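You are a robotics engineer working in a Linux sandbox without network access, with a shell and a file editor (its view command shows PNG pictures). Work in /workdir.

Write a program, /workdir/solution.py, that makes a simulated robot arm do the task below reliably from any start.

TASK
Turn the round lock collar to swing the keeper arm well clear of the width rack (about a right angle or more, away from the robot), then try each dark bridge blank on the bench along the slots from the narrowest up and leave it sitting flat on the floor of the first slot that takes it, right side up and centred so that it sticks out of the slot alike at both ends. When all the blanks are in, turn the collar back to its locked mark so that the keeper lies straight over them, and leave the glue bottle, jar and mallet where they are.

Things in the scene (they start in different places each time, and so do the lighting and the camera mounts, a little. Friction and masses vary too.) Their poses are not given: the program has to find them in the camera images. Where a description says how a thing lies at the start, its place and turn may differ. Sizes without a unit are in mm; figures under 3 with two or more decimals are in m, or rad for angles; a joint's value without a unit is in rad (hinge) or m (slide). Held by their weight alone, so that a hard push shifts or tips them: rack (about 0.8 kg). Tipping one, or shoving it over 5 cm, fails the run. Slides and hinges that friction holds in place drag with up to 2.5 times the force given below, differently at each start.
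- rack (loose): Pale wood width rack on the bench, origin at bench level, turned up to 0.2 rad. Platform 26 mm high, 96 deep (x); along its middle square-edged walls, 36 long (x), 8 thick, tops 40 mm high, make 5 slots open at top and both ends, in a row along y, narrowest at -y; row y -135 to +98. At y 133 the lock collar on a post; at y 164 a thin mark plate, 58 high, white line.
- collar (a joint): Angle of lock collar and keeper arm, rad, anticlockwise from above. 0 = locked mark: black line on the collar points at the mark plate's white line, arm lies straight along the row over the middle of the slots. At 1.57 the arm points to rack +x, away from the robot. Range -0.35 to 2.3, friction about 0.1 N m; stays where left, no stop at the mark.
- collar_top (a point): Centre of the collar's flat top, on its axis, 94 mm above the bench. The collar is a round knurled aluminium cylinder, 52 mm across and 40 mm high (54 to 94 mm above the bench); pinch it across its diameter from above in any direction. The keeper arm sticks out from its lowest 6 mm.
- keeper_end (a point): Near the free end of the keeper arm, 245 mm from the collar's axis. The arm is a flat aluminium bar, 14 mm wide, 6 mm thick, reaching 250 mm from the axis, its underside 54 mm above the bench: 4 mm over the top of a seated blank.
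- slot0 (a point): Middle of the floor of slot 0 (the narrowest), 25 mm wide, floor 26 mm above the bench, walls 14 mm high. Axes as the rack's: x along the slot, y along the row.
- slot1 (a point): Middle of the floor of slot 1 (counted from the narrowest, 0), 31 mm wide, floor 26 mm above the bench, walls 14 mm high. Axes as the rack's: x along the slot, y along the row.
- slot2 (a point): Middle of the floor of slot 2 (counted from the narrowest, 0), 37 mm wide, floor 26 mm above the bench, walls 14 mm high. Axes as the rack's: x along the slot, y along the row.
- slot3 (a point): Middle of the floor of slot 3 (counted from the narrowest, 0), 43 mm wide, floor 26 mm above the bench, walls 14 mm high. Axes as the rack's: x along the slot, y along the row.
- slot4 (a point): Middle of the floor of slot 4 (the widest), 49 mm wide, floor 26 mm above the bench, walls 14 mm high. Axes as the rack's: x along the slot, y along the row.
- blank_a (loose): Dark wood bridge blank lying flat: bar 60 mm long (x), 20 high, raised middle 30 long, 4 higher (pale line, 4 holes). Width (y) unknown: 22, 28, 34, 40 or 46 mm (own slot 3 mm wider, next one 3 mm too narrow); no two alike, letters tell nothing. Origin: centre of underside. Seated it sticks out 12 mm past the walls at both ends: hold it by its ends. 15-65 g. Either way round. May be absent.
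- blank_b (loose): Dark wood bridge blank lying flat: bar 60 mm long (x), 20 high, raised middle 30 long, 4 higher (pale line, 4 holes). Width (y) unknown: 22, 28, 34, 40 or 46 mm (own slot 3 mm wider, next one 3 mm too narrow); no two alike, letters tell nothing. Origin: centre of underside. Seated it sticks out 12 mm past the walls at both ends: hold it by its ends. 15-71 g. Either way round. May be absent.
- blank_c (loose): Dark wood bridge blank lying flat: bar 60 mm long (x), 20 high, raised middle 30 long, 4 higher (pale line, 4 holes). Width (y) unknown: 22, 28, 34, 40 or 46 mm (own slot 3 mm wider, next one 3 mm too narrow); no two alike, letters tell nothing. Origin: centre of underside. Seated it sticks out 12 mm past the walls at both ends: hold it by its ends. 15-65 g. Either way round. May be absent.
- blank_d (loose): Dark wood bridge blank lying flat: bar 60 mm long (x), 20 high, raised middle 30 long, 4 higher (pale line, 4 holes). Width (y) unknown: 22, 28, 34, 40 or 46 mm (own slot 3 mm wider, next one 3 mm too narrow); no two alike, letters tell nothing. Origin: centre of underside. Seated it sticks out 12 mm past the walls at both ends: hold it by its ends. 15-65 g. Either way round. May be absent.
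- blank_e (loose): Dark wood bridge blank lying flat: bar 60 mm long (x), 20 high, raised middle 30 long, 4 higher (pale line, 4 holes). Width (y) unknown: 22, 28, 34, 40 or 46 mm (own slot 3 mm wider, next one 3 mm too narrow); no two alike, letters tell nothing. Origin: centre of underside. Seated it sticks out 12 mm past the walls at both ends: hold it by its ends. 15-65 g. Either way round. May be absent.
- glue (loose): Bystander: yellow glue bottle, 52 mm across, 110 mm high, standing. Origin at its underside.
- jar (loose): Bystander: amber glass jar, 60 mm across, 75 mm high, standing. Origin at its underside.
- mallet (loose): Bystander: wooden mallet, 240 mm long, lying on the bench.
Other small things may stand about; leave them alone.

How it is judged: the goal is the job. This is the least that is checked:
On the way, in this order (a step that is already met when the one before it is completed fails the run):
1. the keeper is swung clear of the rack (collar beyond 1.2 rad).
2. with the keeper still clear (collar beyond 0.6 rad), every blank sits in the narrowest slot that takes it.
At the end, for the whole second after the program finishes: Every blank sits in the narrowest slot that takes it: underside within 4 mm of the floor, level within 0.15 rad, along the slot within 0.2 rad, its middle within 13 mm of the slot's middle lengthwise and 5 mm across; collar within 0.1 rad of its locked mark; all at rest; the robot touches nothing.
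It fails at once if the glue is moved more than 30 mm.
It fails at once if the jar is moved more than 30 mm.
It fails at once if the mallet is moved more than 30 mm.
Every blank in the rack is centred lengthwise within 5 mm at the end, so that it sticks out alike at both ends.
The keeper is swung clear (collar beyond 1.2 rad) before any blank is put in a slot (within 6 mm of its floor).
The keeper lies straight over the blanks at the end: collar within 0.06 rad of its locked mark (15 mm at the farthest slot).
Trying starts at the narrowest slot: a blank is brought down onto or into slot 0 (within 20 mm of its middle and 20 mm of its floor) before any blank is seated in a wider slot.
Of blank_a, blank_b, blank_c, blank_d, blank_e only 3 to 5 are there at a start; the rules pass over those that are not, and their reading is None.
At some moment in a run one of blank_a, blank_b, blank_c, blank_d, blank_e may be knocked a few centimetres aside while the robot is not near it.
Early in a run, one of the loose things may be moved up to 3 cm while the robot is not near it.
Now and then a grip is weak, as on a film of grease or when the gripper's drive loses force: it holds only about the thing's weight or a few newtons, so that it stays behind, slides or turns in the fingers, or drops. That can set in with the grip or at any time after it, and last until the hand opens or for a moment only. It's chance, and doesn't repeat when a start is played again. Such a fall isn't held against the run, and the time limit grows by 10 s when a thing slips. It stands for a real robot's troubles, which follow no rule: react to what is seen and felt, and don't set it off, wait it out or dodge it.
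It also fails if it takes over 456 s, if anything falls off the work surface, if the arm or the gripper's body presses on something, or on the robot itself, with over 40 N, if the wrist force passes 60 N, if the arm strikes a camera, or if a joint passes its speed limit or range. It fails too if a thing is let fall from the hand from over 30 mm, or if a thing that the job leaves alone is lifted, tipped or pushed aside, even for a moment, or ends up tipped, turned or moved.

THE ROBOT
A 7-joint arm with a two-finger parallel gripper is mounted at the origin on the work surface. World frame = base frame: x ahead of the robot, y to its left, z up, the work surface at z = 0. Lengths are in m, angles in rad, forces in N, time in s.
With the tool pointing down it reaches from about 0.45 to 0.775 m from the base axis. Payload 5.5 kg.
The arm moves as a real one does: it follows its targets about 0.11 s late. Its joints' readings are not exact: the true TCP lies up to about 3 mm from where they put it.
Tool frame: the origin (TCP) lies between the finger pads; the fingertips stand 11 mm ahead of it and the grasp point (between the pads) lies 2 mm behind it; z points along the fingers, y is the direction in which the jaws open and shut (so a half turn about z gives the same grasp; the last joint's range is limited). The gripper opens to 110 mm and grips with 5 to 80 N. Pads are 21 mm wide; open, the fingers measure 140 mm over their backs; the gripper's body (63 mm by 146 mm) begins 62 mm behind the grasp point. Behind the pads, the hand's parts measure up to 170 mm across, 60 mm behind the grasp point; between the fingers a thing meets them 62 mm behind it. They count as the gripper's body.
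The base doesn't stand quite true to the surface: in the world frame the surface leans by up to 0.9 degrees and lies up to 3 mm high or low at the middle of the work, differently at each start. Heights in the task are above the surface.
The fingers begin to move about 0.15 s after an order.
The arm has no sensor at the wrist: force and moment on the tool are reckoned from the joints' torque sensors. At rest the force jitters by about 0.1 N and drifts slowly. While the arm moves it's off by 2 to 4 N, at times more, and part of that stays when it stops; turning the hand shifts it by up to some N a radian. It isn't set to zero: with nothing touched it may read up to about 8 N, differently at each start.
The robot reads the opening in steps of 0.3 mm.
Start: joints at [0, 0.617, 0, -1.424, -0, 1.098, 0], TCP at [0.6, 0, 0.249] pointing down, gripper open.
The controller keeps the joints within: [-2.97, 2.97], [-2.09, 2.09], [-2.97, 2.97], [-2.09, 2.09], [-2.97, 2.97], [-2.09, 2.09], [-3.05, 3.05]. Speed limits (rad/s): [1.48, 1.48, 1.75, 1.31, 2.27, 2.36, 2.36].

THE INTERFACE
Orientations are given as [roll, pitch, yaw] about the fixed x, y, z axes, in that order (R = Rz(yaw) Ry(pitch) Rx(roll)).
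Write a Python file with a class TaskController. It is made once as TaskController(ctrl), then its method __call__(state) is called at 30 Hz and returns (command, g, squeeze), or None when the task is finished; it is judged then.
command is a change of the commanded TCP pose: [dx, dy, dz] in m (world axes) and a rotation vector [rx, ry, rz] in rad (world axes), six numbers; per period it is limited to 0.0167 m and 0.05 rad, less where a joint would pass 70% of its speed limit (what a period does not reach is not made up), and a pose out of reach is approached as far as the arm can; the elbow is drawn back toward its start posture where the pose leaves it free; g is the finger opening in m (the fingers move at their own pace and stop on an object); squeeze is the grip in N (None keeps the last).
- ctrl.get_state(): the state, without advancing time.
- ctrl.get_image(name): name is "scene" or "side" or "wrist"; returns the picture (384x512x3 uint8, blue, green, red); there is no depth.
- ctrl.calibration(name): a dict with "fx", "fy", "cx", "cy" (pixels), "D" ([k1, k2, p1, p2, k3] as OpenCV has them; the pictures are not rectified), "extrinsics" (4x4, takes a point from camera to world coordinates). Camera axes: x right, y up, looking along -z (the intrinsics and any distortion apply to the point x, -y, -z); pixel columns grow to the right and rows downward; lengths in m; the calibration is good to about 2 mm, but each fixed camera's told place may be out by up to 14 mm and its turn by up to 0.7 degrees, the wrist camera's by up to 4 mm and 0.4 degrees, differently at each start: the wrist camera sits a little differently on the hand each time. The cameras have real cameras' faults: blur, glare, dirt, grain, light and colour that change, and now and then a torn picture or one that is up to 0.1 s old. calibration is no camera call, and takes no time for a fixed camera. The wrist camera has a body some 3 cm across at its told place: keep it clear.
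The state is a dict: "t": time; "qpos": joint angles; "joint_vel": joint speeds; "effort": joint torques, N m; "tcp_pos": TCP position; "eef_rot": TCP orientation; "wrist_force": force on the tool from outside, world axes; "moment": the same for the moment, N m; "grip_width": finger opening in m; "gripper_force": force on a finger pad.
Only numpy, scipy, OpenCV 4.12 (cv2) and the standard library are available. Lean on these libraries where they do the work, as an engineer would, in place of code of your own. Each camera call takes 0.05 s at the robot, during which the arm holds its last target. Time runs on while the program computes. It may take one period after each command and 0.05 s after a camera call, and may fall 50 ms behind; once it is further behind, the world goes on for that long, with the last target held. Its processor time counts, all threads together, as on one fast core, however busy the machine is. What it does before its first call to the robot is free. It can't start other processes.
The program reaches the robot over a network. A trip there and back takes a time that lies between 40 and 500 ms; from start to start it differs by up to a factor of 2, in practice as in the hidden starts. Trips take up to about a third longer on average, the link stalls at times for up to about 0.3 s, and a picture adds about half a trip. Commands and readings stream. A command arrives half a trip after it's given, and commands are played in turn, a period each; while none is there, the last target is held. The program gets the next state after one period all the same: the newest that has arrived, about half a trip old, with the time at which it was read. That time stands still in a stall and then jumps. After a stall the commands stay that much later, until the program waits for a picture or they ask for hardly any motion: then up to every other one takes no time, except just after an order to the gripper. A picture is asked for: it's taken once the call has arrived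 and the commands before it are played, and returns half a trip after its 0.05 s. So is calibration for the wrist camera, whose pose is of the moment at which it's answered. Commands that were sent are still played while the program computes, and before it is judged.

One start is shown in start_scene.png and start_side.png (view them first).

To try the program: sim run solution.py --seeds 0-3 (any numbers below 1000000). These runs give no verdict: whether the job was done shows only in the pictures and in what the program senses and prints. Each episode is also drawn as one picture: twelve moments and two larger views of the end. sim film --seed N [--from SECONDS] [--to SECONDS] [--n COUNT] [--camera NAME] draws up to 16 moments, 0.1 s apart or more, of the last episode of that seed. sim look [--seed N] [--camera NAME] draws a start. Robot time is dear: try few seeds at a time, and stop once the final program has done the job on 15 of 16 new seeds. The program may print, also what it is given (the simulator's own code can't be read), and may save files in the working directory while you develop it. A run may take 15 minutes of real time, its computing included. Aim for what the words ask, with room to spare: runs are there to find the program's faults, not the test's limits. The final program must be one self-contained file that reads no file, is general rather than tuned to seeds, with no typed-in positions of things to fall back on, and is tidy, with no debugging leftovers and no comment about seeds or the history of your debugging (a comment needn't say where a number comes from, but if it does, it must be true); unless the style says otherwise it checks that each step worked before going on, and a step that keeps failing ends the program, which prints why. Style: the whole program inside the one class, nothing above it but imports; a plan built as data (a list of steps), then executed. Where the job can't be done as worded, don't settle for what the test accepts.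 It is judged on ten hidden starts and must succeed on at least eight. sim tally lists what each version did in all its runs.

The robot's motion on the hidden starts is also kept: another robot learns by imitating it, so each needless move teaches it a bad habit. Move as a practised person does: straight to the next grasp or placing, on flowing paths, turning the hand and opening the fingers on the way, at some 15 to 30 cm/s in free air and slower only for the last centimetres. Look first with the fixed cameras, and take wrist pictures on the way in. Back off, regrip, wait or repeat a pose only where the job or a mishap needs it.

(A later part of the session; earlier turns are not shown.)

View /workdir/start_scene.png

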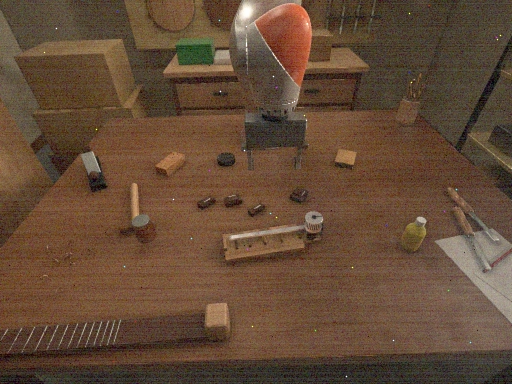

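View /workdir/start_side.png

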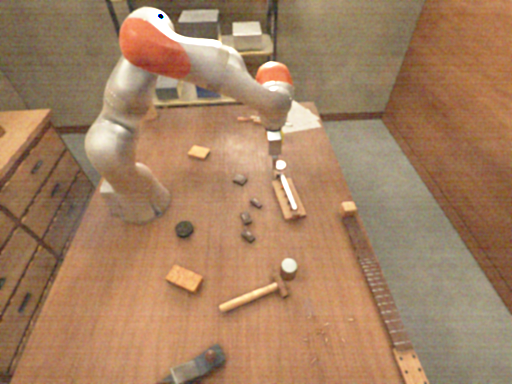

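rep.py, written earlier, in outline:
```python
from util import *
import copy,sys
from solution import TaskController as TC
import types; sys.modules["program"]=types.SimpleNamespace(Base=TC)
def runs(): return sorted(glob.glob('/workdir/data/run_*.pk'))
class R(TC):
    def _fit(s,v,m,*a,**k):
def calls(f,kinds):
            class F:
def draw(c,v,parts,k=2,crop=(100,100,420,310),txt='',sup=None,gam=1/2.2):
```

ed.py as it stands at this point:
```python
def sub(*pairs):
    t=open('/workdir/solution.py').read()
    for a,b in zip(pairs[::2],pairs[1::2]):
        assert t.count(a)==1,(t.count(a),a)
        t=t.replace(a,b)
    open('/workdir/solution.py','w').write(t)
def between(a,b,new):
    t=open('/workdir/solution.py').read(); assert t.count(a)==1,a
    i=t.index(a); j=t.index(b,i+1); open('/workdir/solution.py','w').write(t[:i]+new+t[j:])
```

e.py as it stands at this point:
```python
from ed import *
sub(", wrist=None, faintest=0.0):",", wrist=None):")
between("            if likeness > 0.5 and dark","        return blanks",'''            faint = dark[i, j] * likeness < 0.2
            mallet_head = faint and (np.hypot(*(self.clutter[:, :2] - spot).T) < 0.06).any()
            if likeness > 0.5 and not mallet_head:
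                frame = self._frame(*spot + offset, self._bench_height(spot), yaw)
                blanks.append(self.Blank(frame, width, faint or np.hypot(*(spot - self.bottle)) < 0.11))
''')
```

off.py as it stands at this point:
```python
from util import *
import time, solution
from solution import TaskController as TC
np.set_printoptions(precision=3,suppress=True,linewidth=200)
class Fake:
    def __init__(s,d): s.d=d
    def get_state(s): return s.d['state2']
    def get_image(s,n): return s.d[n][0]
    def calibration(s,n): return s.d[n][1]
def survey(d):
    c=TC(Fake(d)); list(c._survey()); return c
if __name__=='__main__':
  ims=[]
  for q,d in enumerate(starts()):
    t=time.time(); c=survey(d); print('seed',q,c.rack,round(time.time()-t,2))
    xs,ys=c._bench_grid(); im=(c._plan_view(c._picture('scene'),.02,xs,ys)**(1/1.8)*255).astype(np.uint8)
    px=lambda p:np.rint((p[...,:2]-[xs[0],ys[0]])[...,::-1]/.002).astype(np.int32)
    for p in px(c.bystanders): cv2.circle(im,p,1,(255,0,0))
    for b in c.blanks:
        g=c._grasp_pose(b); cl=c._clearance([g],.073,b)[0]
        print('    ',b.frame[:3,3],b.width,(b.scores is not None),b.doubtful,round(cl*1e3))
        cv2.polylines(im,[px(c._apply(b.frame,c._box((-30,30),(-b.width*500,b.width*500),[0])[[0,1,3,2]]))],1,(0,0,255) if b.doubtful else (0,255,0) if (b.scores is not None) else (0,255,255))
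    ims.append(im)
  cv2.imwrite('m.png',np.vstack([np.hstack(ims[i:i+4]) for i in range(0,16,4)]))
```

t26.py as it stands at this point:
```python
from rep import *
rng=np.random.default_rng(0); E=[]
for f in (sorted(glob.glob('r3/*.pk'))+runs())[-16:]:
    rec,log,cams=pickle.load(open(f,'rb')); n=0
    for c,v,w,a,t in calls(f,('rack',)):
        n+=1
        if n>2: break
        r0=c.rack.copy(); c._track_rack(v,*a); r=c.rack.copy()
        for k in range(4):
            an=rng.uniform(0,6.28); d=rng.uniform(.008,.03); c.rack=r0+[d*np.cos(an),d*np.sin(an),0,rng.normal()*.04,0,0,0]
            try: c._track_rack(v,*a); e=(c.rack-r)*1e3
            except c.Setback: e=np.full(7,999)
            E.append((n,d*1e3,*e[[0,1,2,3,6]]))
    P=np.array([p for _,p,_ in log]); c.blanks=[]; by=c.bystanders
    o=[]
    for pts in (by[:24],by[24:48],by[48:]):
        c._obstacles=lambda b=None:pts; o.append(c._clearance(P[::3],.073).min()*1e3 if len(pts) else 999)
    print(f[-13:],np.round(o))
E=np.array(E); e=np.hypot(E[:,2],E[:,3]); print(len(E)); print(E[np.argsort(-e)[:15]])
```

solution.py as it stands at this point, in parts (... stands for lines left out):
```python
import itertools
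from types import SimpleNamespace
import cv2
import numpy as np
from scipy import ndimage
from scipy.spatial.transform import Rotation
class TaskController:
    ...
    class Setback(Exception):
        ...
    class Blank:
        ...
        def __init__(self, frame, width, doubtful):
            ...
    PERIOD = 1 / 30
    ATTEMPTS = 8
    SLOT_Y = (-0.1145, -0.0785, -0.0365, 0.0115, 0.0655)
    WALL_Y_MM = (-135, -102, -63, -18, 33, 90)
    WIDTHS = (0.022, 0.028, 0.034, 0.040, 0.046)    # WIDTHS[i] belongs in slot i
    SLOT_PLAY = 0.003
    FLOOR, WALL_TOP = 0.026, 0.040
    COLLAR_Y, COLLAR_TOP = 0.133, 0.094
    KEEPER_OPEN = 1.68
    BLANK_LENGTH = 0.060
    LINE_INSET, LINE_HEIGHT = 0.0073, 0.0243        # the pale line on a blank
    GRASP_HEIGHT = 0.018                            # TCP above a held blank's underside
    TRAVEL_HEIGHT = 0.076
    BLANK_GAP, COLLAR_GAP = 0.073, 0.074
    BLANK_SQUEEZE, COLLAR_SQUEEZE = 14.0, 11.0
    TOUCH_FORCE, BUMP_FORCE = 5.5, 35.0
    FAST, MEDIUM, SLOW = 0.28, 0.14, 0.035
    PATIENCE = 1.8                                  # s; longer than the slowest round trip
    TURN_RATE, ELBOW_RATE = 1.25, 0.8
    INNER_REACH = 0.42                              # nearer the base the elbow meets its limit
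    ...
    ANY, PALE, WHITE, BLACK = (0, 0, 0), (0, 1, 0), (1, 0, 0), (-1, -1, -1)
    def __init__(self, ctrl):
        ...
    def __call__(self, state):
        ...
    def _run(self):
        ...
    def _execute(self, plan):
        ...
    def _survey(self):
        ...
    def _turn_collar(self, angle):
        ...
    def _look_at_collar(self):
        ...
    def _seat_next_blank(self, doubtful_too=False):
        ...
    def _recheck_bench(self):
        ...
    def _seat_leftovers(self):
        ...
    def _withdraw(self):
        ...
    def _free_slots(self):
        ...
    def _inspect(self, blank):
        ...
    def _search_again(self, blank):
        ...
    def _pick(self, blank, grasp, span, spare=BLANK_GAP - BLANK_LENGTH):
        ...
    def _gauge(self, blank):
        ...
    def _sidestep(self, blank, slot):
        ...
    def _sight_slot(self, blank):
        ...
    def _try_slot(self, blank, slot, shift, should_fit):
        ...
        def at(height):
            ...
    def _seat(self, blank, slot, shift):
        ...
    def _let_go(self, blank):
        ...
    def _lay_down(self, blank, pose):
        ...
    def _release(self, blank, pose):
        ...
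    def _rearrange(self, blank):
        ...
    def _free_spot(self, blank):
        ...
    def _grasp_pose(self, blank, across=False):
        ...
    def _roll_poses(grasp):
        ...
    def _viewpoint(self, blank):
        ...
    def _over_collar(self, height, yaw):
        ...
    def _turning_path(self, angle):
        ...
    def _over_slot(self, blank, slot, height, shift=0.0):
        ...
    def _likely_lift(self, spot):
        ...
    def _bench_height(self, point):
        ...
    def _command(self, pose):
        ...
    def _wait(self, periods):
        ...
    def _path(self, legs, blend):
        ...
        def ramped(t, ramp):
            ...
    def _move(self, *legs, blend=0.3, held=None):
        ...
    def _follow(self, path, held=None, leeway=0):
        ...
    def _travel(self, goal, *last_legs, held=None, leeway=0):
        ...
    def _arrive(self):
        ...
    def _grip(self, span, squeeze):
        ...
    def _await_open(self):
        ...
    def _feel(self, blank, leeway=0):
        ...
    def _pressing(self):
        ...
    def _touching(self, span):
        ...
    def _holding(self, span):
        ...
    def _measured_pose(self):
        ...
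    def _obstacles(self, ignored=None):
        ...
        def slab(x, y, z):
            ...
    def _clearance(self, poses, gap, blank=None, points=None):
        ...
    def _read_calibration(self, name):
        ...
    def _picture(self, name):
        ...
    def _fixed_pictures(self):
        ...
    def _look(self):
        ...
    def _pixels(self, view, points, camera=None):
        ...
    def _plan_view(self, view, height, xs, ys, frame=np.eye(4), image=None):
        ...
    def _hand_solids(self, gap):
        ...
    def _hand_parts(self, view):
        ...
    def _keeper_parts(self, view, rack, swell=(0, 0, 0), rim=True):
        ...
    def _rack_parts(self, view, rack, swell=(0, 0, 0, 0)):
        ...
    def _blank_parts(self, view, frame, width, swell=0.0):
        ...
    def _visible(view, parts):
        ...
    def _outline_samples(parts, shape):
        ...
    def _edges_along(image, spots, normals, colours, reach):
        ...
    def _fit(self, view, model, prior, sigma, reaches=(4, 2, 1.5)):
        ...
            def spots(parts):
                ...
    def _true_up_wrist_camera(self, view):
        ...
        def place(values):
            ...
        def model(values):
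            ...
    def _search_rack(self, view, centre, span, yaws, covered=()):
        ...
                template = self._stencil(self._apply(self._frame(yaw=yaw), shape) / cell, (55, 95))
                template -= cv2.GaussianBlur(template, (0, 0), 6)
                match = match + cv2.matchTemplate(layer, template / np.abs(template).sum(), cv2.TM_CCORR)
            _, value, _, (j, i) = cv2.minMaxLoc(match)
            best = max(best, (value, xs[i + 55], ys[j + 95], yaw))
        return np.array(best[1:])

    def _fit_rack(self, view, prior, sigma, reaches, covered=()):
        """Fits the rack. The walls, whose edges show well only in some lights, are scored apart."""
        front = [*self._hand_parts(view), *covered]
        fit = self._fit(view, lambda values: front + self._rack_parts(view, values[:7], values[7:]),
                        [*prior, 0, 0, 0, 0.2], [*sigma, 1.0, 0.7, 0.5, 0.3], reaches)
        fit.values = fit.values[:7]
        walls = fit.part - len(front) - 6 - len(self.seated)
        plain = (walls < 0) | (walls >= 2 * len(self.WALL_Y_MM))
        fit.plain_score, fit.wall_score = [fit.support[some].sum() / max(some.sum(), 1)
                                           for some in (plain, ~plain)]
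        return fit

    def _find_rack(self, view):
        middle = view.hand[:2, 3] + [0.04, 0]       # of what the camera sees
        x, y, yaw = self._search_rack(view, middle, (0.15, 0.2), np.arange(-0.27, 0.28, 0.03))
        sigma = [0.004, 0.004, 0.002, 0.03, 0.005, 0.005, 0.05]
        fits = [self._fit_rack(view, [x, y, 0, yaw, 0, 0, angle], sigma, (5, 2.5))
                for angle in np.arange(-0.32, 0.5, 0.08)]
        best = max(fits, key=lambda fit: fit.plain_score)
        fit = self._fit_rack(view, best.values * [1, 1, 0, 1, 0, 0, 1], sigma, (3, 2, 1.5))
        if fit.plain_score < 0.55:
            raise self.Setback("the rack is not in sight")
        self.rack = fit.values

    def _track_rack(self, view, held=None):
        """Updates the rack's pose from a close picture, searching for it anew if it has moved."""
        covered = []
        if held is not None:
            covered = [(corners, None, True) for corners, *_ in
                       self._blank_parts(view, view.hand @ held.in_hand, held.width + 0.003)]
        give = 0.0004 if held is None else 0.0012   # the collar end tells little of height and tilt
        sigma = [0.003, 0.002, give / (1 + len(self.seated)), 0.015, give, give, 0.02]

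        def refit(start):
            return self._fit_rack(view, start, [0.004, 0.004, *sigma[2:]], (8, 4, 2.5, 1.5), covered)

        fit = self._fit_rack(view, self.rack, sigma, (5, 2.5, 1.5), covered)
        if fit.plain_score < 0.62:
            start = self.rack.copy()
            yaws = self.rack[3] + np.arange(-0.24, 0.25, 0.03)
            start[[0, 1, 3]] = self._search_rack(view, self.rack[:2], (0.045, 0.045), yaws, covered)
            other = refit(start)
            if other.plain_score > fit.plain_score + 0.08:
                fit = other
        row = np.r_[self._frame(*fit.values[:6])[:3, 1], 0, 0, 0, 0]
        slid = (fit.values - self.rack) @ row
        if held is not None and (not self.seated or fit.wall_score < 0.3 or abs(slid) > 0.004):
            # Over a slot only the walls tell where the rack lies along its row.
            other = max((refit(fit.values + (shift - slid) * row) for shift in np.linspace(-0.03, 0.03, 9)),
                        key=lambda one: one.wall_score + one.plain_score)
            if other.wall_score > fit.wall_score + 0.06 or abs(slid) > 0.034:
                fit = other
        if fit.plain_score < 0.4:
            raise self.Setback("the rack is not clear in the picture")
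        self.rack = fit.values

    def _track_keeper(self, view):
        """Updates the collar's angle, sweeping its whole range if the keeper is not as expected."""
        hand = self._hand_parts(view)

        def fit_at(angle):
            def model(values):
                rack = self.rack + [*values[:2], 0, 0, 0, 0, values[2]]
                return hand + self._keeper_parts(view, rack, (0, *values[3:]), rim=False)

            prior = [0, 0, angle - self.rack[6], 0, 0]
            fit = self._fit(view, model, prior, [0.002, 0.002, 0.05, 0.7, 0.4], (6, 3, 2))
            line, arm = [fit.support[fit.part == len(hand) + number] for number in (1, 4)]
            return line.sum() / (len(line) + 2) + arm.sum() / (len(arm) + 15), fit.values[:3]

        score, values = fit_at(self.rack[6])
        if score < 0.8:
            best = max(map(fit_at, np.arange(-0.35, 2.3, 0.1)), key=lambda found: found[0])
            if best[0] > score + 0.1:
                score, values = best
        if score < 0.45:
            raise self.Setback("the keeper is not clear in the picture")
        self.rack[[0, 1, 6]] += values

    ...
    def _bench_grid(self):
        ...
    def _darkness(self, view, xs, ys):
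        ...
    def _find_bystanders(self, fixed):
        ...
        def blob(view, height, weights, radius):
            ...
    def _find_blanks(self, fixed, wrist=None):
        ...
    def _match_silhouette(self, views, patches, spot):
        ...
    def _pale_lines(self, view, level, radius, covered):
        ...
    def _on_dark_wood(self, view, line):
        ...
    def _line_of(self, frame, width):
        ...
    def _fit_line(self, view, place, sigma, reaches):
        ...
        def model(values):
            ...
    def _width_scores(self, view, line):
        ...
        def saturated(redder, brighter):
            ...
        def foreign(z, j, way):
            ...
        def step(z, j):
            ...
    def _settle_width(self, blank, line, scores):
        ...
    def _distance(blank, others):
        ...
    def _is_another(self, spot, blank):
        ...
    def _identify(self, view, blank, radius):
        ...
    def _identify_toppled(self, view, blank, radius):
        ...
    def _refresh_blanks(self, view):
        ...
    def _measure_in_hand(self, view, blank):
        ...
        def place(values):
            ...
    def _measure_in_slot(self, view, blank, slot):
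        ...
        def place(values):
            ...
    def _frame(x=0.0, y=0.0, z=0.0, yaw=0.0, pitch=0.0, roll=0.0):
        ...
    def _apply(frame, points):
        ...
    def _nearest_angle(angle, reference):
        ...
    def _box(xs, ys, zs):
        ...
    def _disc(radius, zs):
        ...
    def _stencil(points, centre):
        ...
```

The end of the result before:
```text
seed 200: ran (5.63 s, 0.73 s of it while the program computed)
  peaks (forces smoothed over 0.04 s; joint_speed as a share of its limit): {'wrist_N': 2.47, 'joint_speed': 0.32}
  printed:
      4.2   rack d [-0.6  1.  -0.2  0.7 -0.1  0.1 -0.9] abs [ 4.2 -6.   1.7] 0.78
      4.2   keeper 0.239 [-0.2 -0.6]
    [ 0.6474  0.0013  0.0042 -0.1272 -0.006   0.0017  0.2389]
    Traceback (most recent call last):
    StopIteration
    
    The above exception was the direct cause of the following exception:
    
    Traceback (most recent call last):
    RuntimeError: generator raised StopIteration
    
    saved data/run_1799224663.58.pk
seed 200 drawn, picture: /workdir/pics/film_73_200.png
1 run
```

```bash
cd /workdir && cat > t32.py <<'E'
from rep import *
f=runs()[0]; rec,log,cams=pickle.load(open(f,'rb'))
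c,v2,*_=list(calls(f,('rack',)))[0]; r=rec[2]
class F:
    get_state=staticmethod(lambda:r['state']); get_image=staticmethod(lambda n:r['raw'])
c.ctrl=F; v=c._picture('wrist'); true=c.rack.copy()
print(c._search_rack(v,v.hand[:2,3]+[.04,0],(.15,.2),np.arange(-.27,.28,.03)),true)
row=np.r_[c._frame(*true[:6])[:3,1],0,0,0,0]; n=len(c._hand_parts(v))
for vv,sig,re in ((v,[0.004, 0.004, 0.002, 0.03, 0.005, 0.005, 0.05],(5,2.5)),(v2,[.003,.002,.0004,.015,.0004,.0004,.02],(5,2.5,1.5))):
  for d in np.arange(-36,37,6):
    ft=c._fit_rack(vv,true+row*d/1e3,sig,re); print(d,round((ft.values-true)@row*1e3,1),round(ft.plain_score,2),round(ft.wall_score,2),np.array([ft.support[ft.part==n+k].mean() for k in (0,1,2,4)]))
sheet([draw(c,v,c._rack_parts(v,true),crop=(0,0,512,384)),draw(c,v2,c._rack_parts(v2,true),crop=(0,0,512,384))],2)
E
python3 t32.py 2>&1 | grep -v -i "warn\|ret = \|return _m"
```

View /workdir/m.png

```text
[ 0.65  0.   -0.12] [ 0.65  0.    0.   -0.13 -0.01  0.    0.24]
-36 -39.5 0.56 0.37 [0.55 0.01 0.29 0.72]
-30 -35.3 0.51 0.3 [0.34 0.   0.19 0.7 ]
-24 -18.6 0.52 0.4 [0.   0.1  0.21 0.74]
-18 -15.8 0.56 0.38 [0.   0.29 0.36 0.75]
-12 0.0 0.76 0.67 [0.56 0.   0.76 0.83]
-6 0.1 0.77 0.67 [0.55 0.   0.76 0.83]
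0 0.1 0.77 0.68 [0.53 0.   0.76 0.83]
6 0.1 0.77 0.68 [0.55 0.   0.76 0.83]
12 0.1 0.76 0.68 [0.56 0.   0.76 0.83]
18 14.2 0.5 0.38 [0.   0.1  0.1  0.77]
24 27.1 0.47 0.29 [0.   0.22 0.11 0.72]
30 32.8 0.47 0.36 [0.16 0.31 0.11 0.68]
36 33.2 0.45 0.38 [0.16 0.27 0.11 0.64]
-36 -32.5 0.41 0.16 [0.16 0.   0.35 0.46]
-30 -31.6 0.38 0.15 [0.14 0.   0.34 0.39]
-24 -22.1 0.42 0.29 [0.06 0.11 0.24 0.64]
-18 -21.0 0.42 0.27 [0.04 0.11 0.22 0.69]
-12 -13.0 0.47 0.37 [0.   0.11 0.24 0.79]
-6 0.8 0.78 0.52 [0.77 0.59 0.82 0.77]
0 0.9 0.78 0.52 [0.76 0.59 0.83 0.77]
6 0.9 0.78 0.52 [0.75 0.58 0.83 0.77]
12 1.0 0.78 0.52 [0.74 0.59 0.83 0.77]
18 21.4 0.41 0.22 [0.29 0.   0.21 0.54]
24 21.3 0.41 0.23 [0.32 0.   0.18 0.52]
30 31.4 0.44 0.17 [0.21 0.05 0.16 0.56]
36 39.0 0.41 0.29 [0.03 0.24 0.22 0.53]
```

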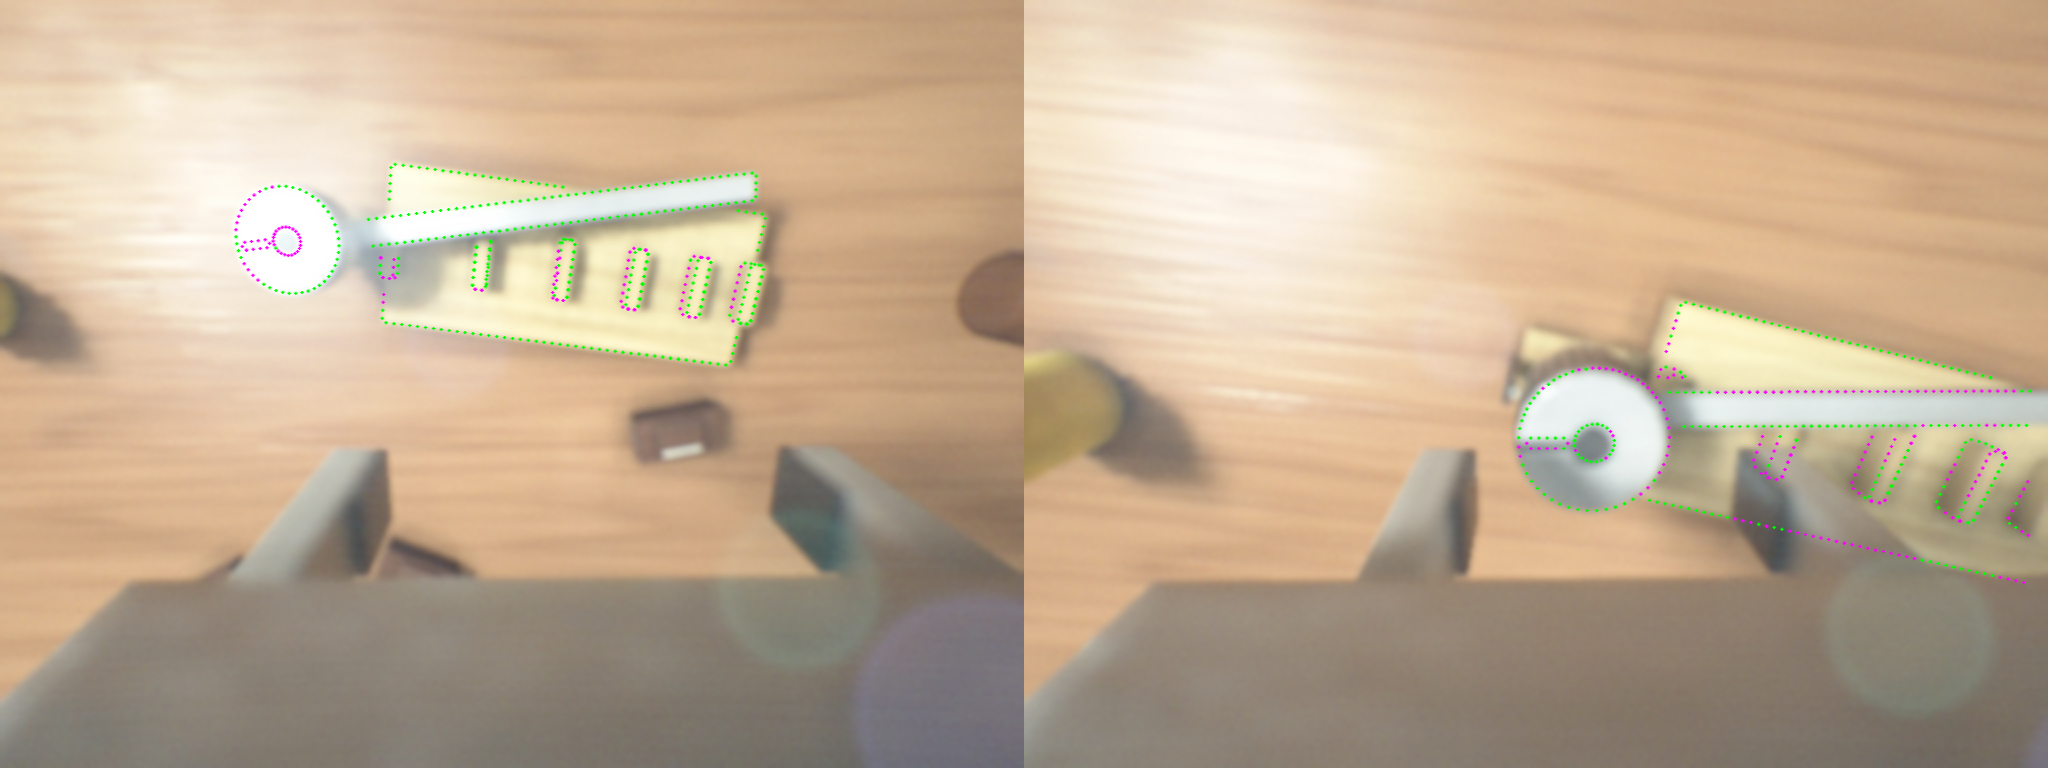

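```bash
cd /workdir && cat > t33.py <<'E'
from rep import *
from scipy import ndimage
out=[]
for f in sorted(glob.glob('r[123]/*.pk'))+runs():
    try: rec,log,cams=pickle.load(open(f,'rb'))
    except Exception as e: continue
    for r in rec:
        g=cv2.blur(r['raw'].astype(np.float32),(7,1)); d=np.abs(np.diff(g,axis=0)).mean(axis=(1,2)); q=d-np.maximum(np.roll(d,2),np.roll(d,-2)); q=q/np.median(d)
        out.append((q[3:-3].max(),q[3:-3].argmax()+3,r['name'],r['raw']))
out.sort(key=lambda o:-o[0]); print(len(out),[(round(float(o[0]),1),int(o[1]),o[2]) for o in out[:50]])
ims=[]
for o in out[:12]:
    im=o[3].copy(); cv2.line(im,(0,int(o[1])),(12,int(o[1])),(0,0,255)); ims.append(im)
sheet(ims,4)
E
python3 t33.py
```

View /workdir/m.png

```text
838 [(30.1, 195, 'wrist'), (29.1, 222, 'wrist'), (28.0, 196, 'wrist'), (27.4, 220, 'wrist'), (24.9, 198, 'wrist'), (23.7, 220, 'wrist'), (23.6, 220, 'wrist'), (23.1, 220, 'wrist'), (22.8, 215, 'wrist'), (20.7, 195, 'wrist'), (19.1, 198, 'wrist'), (18.2, 220, 'wrist'), (18.0, 199, 'wrist'), (16.9, 196, 'wrist'), (16.6, 220, 'wrist'), (16.2, 220, 'wrist'), (16.1, 196, 'wrist'), (14.9, 198, 'wrist'), (14.5, 196, 'wrist'), (13.1, 216, 'wrist'), (13.0, 196, 'wrist'), (11.5, 249, 'wrist'), (9.9, 193, 'wrist'), (9.3, 221, 'wrist'), (9.1, 172, 'wrist'), (7.5, 297, 'wrist'), (7.3, 194, 'wrist'), (6.5, 297, 'wrist'), (6.2, 362, 'scene'), (6.1, 283, 'wrist'), (6.0, 198, 'wrist'), (5.9, 296, 'wrist'), (5.7, 216, 'wrist'), (5.5, 346, 'scene'), (5.5, 346, 'scene'), (5.4, 292, 'wrist'), (5.3, 197, 'wrist'), (5.3, 265, 'wrist'), (5.0, 221, 'wrist'), (5.0, 284, 'wrist'), (4.9, 203, 'wrist'), (4.9, 59, 'scene'), (4.9, 293, 'wrist'), (4.8, 297, 'wrist'), (4.8, 297, 'wrist'), (4.8, 174, 'wrist'), (4.8, 218, 'wrist'), (4.7, 304, 'wrist'), (4.7, 215, 'wrist'), (4.6, 295, 'wrist')]
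```

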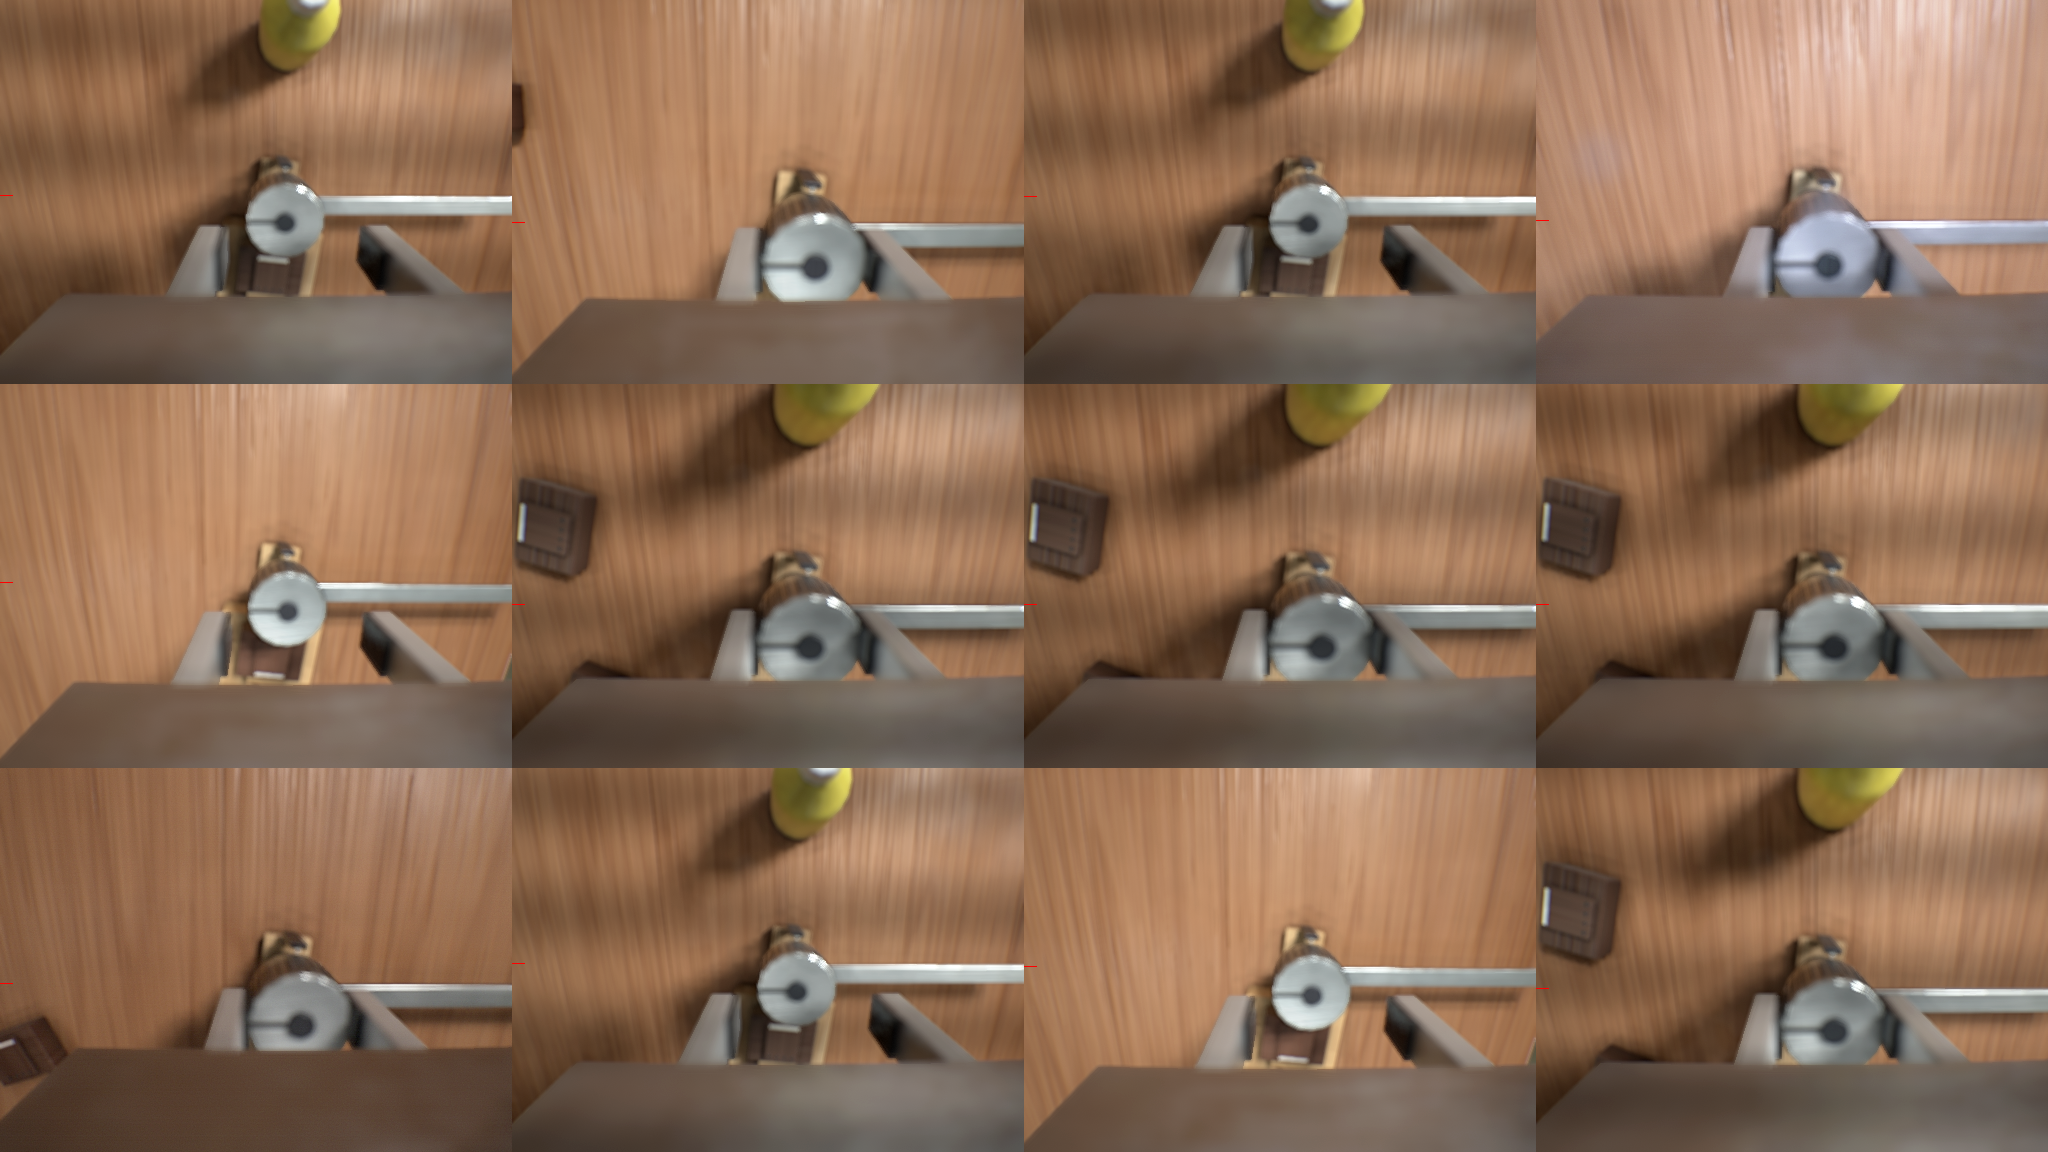

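```bash
cd /workdir && cat > t33.py <<'E'
from rep import *
out=[]
S=[s for s in range(-60,61,2) if abs(s)>=4]
for f in sorted(glob.glob('r[123]/*.pk'))+runs():
    try: rec,log,cams=pickle.load(open(f,'rb'))
    except Exception as e: continue
    for r in rec:
        g=cv2.blur(r['raw'][...,1].astype(np.float32),(5,1)); a=g[:-2,64:-64]
        d0=np.abs(a-g[2:,64:-64]).mean(1); D=np.array([np.abs(a-g[2:,64+s:448+s]).mean(1) for s in S]); q=(d0+.7)/(D.min(0)+.7); i=q.argmax()
        out.append((q[i],i,r['name'],r['raw'],S[D[:,i].argmin()]))
out.sort(key=lambda o:-o[0]); print(len(out),[(round(float(o[0]),1),int(o[1]),o[2],o[4]) for o in out[:30]])
ims=[]
for o in out[:12]:
    im=o[3].copy(); cv2.line(im,(0,int(o[1])),(12,int(o[1])),(0,0,255)); ims.append(im)
sheet(ims,4)
E
python3 t33.py
```

View /workdir/m.png

```text
838 [(3.0, 356, 'scene', 54), (2.9, 47, 'wrist', 6), (2.6, 79, 'wrist', 8), (2.6, 81, 'wrist', -8), (2.6, 65, 'wrist', -4), (2.6, 21, 'wrist', -10), (2.5, 5, 'wrist', -6), (2.5, 73, 'wrist', -8), (2.5, 56, 'wrist', -10), (2.5, 120, 'wrist', -12), (2.5, 359, 'scene', -60), (2.4, 59, 'wrist', -10), (2.4, 56, 'wrist', -10), (2.4, 9, 'wrist', 8), (2.4, 193, 'wrist', -4), (2.4, 72, 'wrist', -10), (2.4, 57, 'wrist', 26), (2.4, 361, 'scene', 60), (2.4, 361, 'scene', 60), (2.4, 372, 'scene', 34), (2.4, 359, 'scene', -60), (2.4, 93, 'wrist', -8), (2.3, 6, 'wrist', -8), (2.3, 95, 'wrist', 10), (2.3, 20, 'wrist', -4), (2.3, 52, 'wrist', -10), (2.3, 71, 'wrist', -8), (2.3, 71, 'wrist', -8), (2.3, 66, 'wrist', 6), (2.3, 49, 'wrist', -12)]
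```

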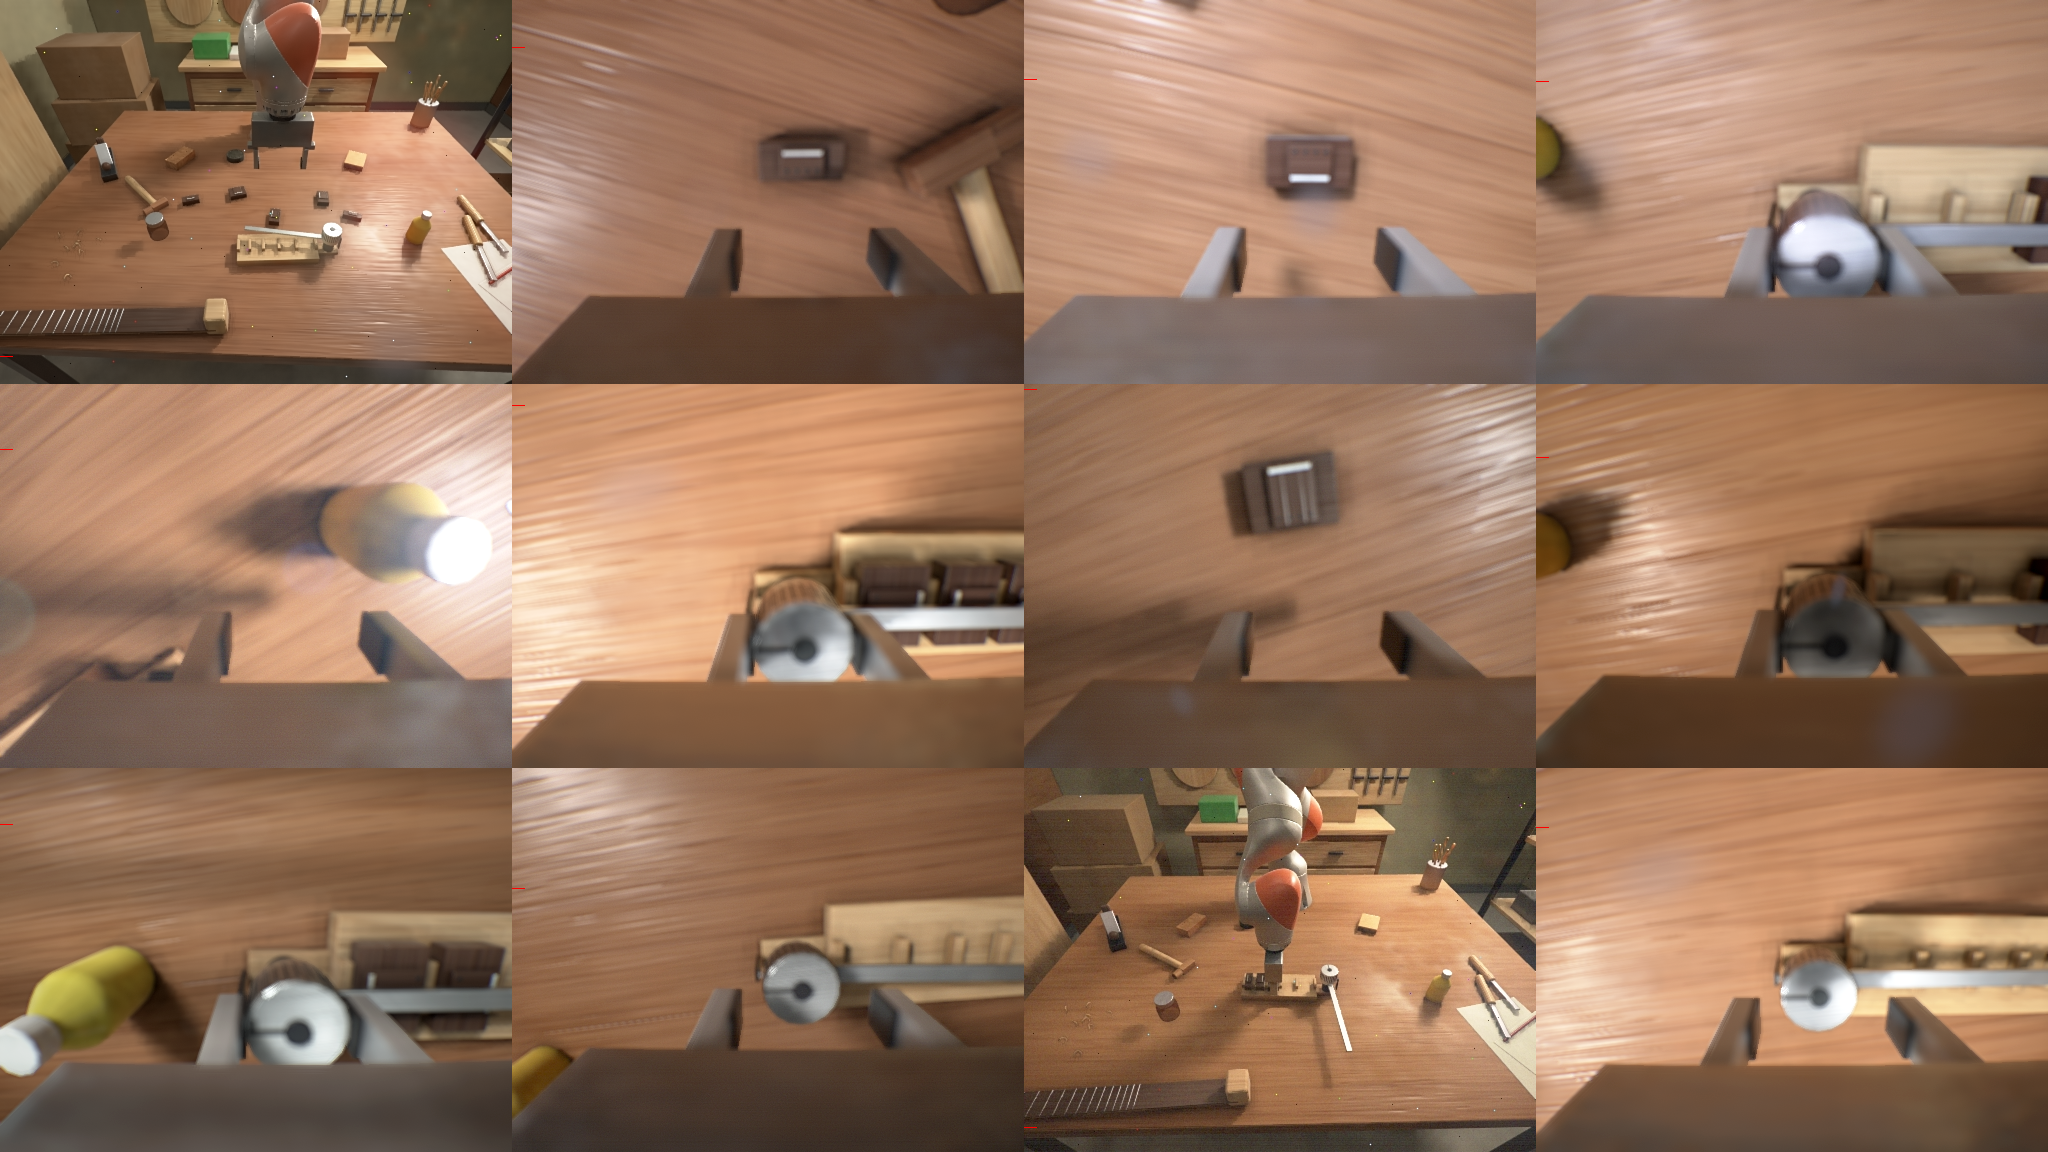

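```bash
cd /workdir && cp solution.py prev.py && cat > e.py <<'E'
from ed import *
between("    def _fit_rack(","    def _track_keeper(",'''    def _fit_rack(self, view, prior, sigma, reaches, covered=()):
        """Fits the rack. The walls, whose edges show well only in some lights, are scored apart."""
        front = [*self._hand_parts(view), *covered]
        fit = self._fit(view, lambda values: front + self._rack_parts(view, values[:7], values[7:]),
                        [*prior, 0, 0, 0, 0.2], [*sigma, 1.0, 0.7, 0.5, 0.3], reaches)
        fit.values = fit.values[:7]
        number = fit.part - len(front)
        walls = np.isin(number - 6 - len(self.seated), range(2 * len(self.WALL_Y_MM)))
        fit.plain_score, fit.wall_score, fit.collar_score = [
            fit.support[some].sum() / max(some.sum(), 1) for some in (~walls, walls, np.isin(number, (0, 2)))]
        return fit

    def _along_row(self, rack, reach, count):
        """Poses of the rack slid along its row, which its long edges alone cannot tell apart."""
        row = np.r_[self._frame(*rack[:6])[:3, 1], 0, 0, 0, 0]
        return rack + np.linspace(-reach, reach, count)[:, None] * row

    def _find_rack(self, view):
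        middle = view.hand[:2, 3] + [0.04, 0]       # of what the camera sees
        x, y, yaw = self._search_rack(view, middle, (0.15, 0.2), np.arange(-0.27, 0.28, 0.03))
        sigma = [0.004, 0.004, 0.002, 0.03, 0.005, 0.005, 0.05]

        def best(starts, reaches):
            fits = [self._fit_rack(view, start * [1, 1, 0, 1, 0, 0, 1], sigma, reaches) for start in starts]
            return max(fits, key=lambda fit: fit.plain_score)

        fit = best(np.array([[x, y, 0, yaw, 0, 0, angle] for angle in np.arange(-0.32, 0.5, 0.08)]), (5, 2.5))
        fit = best(self._along_row(fit.values, 0.048, 7), (6, 4, 2.5))
        fit = best([fit.values], (3, 2, 1.5))
        if fit.plain_score < 0.58:
            raise self.Setback("the rack is not in sight")
        self.rack = fit.values

    def _track_rack(self, view, held=None):
        """Updates the rack's pose from a close picture, searching for it anew if it has moved."""
        covered = []
        if held is not None:
            covered = [(corners, None, True) for corners, *_ in
                       self._blank_parts(view, view.hand @ held.in_hand, held.width + 0.003)]
        give = 0.0004 if held is None else 0.0012   # the collar end tells little of height and tilt
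        sigma = [0.003, 0.002, give / (1 + len(self.seated)), 0.015, give, give, 0.02]

        def refit(start):
            return self._fit_rack(view, start, [0.004, 0.004, *sigma[2:]], (8, 4, 2.5, 1.5), covered)

        def ends(fit):
            """Support from the edges that place the rack along its row."""
            return fit.collar_score if held is None else fit.wall_score

        fit = self._fit_rack(view, self.rack, sigma, (5, 2.5, 1.5), covered)
        if fit.plain_score < 0.62:
            start = self.rack.copy()
            yaws = self.rack[3] + np.arange(-0.24, 0.25, 0.03)
            start[[0, 1, 3]] = self._search_rack(view, self.rack[:2], (0.045, 0.045), yaws, covered)
            other = refit(start)
            if other.plain_score > fit.plain_score + 0.08:
                fit = other
        row = np.r_[self._frame(*fit.values[:6])[:3, 1], 0, 0, 0, 0]
        slid = (fit.values - self.rack) @ row
        if ends(fit) < (0.3 if held and self.seated else 0.62) or abs(slid) > 0.004:
            other = max(map(refit, self._along_row(fit.values - slid * row, 0.03, 9)),
                        key=lambda one: ends(one) + one.plain_score)
            if ends(other) > ends(fit) + 0.06 or abs(slid) > 0.034:
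                fit = other
        if fit.plain_score < 0.4 or (held is None and fit.collar_score < 0.5):
            raise self.Setback("the rack is not clear in the picture")
        self.rack = fit.values

''')
E
python3 e.py; cat > t34.py <<'E'
from rep import *
import off,prev
S=[]
for f in sorted(glob.glob('r3/*.pk'))+runs():
    for c,v,w,a,t in calls(f,('rack',)):
        if a: continue
        c._track_rack(v); S.append((c.fits[0].collar_score,c.fits[0].plain_score,len(c.fits)))
S=np.array(S); print(len(S),S[np.argsort(S[:,0])[:10]])
rng=np.random.default_rng(0)
data=[]
for f in sorted(glob.glob('r3/*.pk'))[-14:]+runs():
    rec,log,cams=pickle.load(open(f,'rb')); data.append((rec[2],cams))
for r,cams in data:
    o=[]
    for K in (prev.TaskController,TC):
      for g in (1,1.08,1.16,1.3,.5):
        raw=np.clip(r['raw']*g+rng.normal(0,2,r['raw'].shape),0,255).astype(np.uint8)
        class F:
            get_state=staticmethod(lambda:r['state']); get_image=staticmethod(lambda n:raw)
        c=K(F); c.cameras=cams
        try:
            c._find_rack(c._picture('wrist'))
            if g==1 and K is not TC: ref=c.rack
            o.append('%3.0f'%(np.hypot(*(c.rack-ref)[:2])*1e3))
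        except c.Setback: o.append('  x')
      o.append('|')
    print(*o)
E
python3 t34.py; python3 t26.py | tail -16 | head -5
```

```text
74 [[ 0.521  0.641 10.   ]
 [ 0.533  0.715 10.   ]
 [ 0.541  0.703 10.   ]
 [ 0.542  0.722 10.   ]
 [ 0.566  0.73  10.   ]
 [ 0.57   0.726 10.   ]
 [ 0.585  0.728 10.   ]
 [ 0.598  0.741 10.   ]
 [ 0.611  0.717 10.   ]
 [ 0.613  0.704 10.   ]]
  0   0   0   0   0 |   0   0   0   0   0 |
  0   0   0   0   0 |   0   0   0   0   0 |
  0   0   0   0   0 |   0   0   0   0   0 |
  0   0   0   0   0 |   0   0   0   0   0 |
  0   0   0   0   0 |   0   0   0   0   0 |
  0   0   0   0   0 |   0   0   0   0   0 |
  0   0   0   0   0 |   0   0   0   0   0 |
  0   0   0   0   0 |   0   0   0   0   0 |
  0   0   0   0   0 |   0   0   0   0   0 |
  0   0   0   0   0 |   0   0   0   0   0 |
  0   0   0   0   0 |   0   0   0   0   0 |
  0   0   0   0   0 |   0   0   0   0   0 |
  0   0   0   0   0 |   0   0   0   0   0 |
  0   0   0   0   0 |   0   0   0   0   0 |
  0   0   1   x   0 |   0   0   1   x   0 |
124
[[  1.    10.36   0.28   0.06   0.04   0.76  68.07]
 [  1.     8.01  -0.16   0.    -0.24   1.18 -21.64]
 [  1.    11.31   0.01   0.13   0.03  -0.02  -0.26]
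 [  2.    12.34  -0.09  -0.05   0.6    0.07   0.  ]
```

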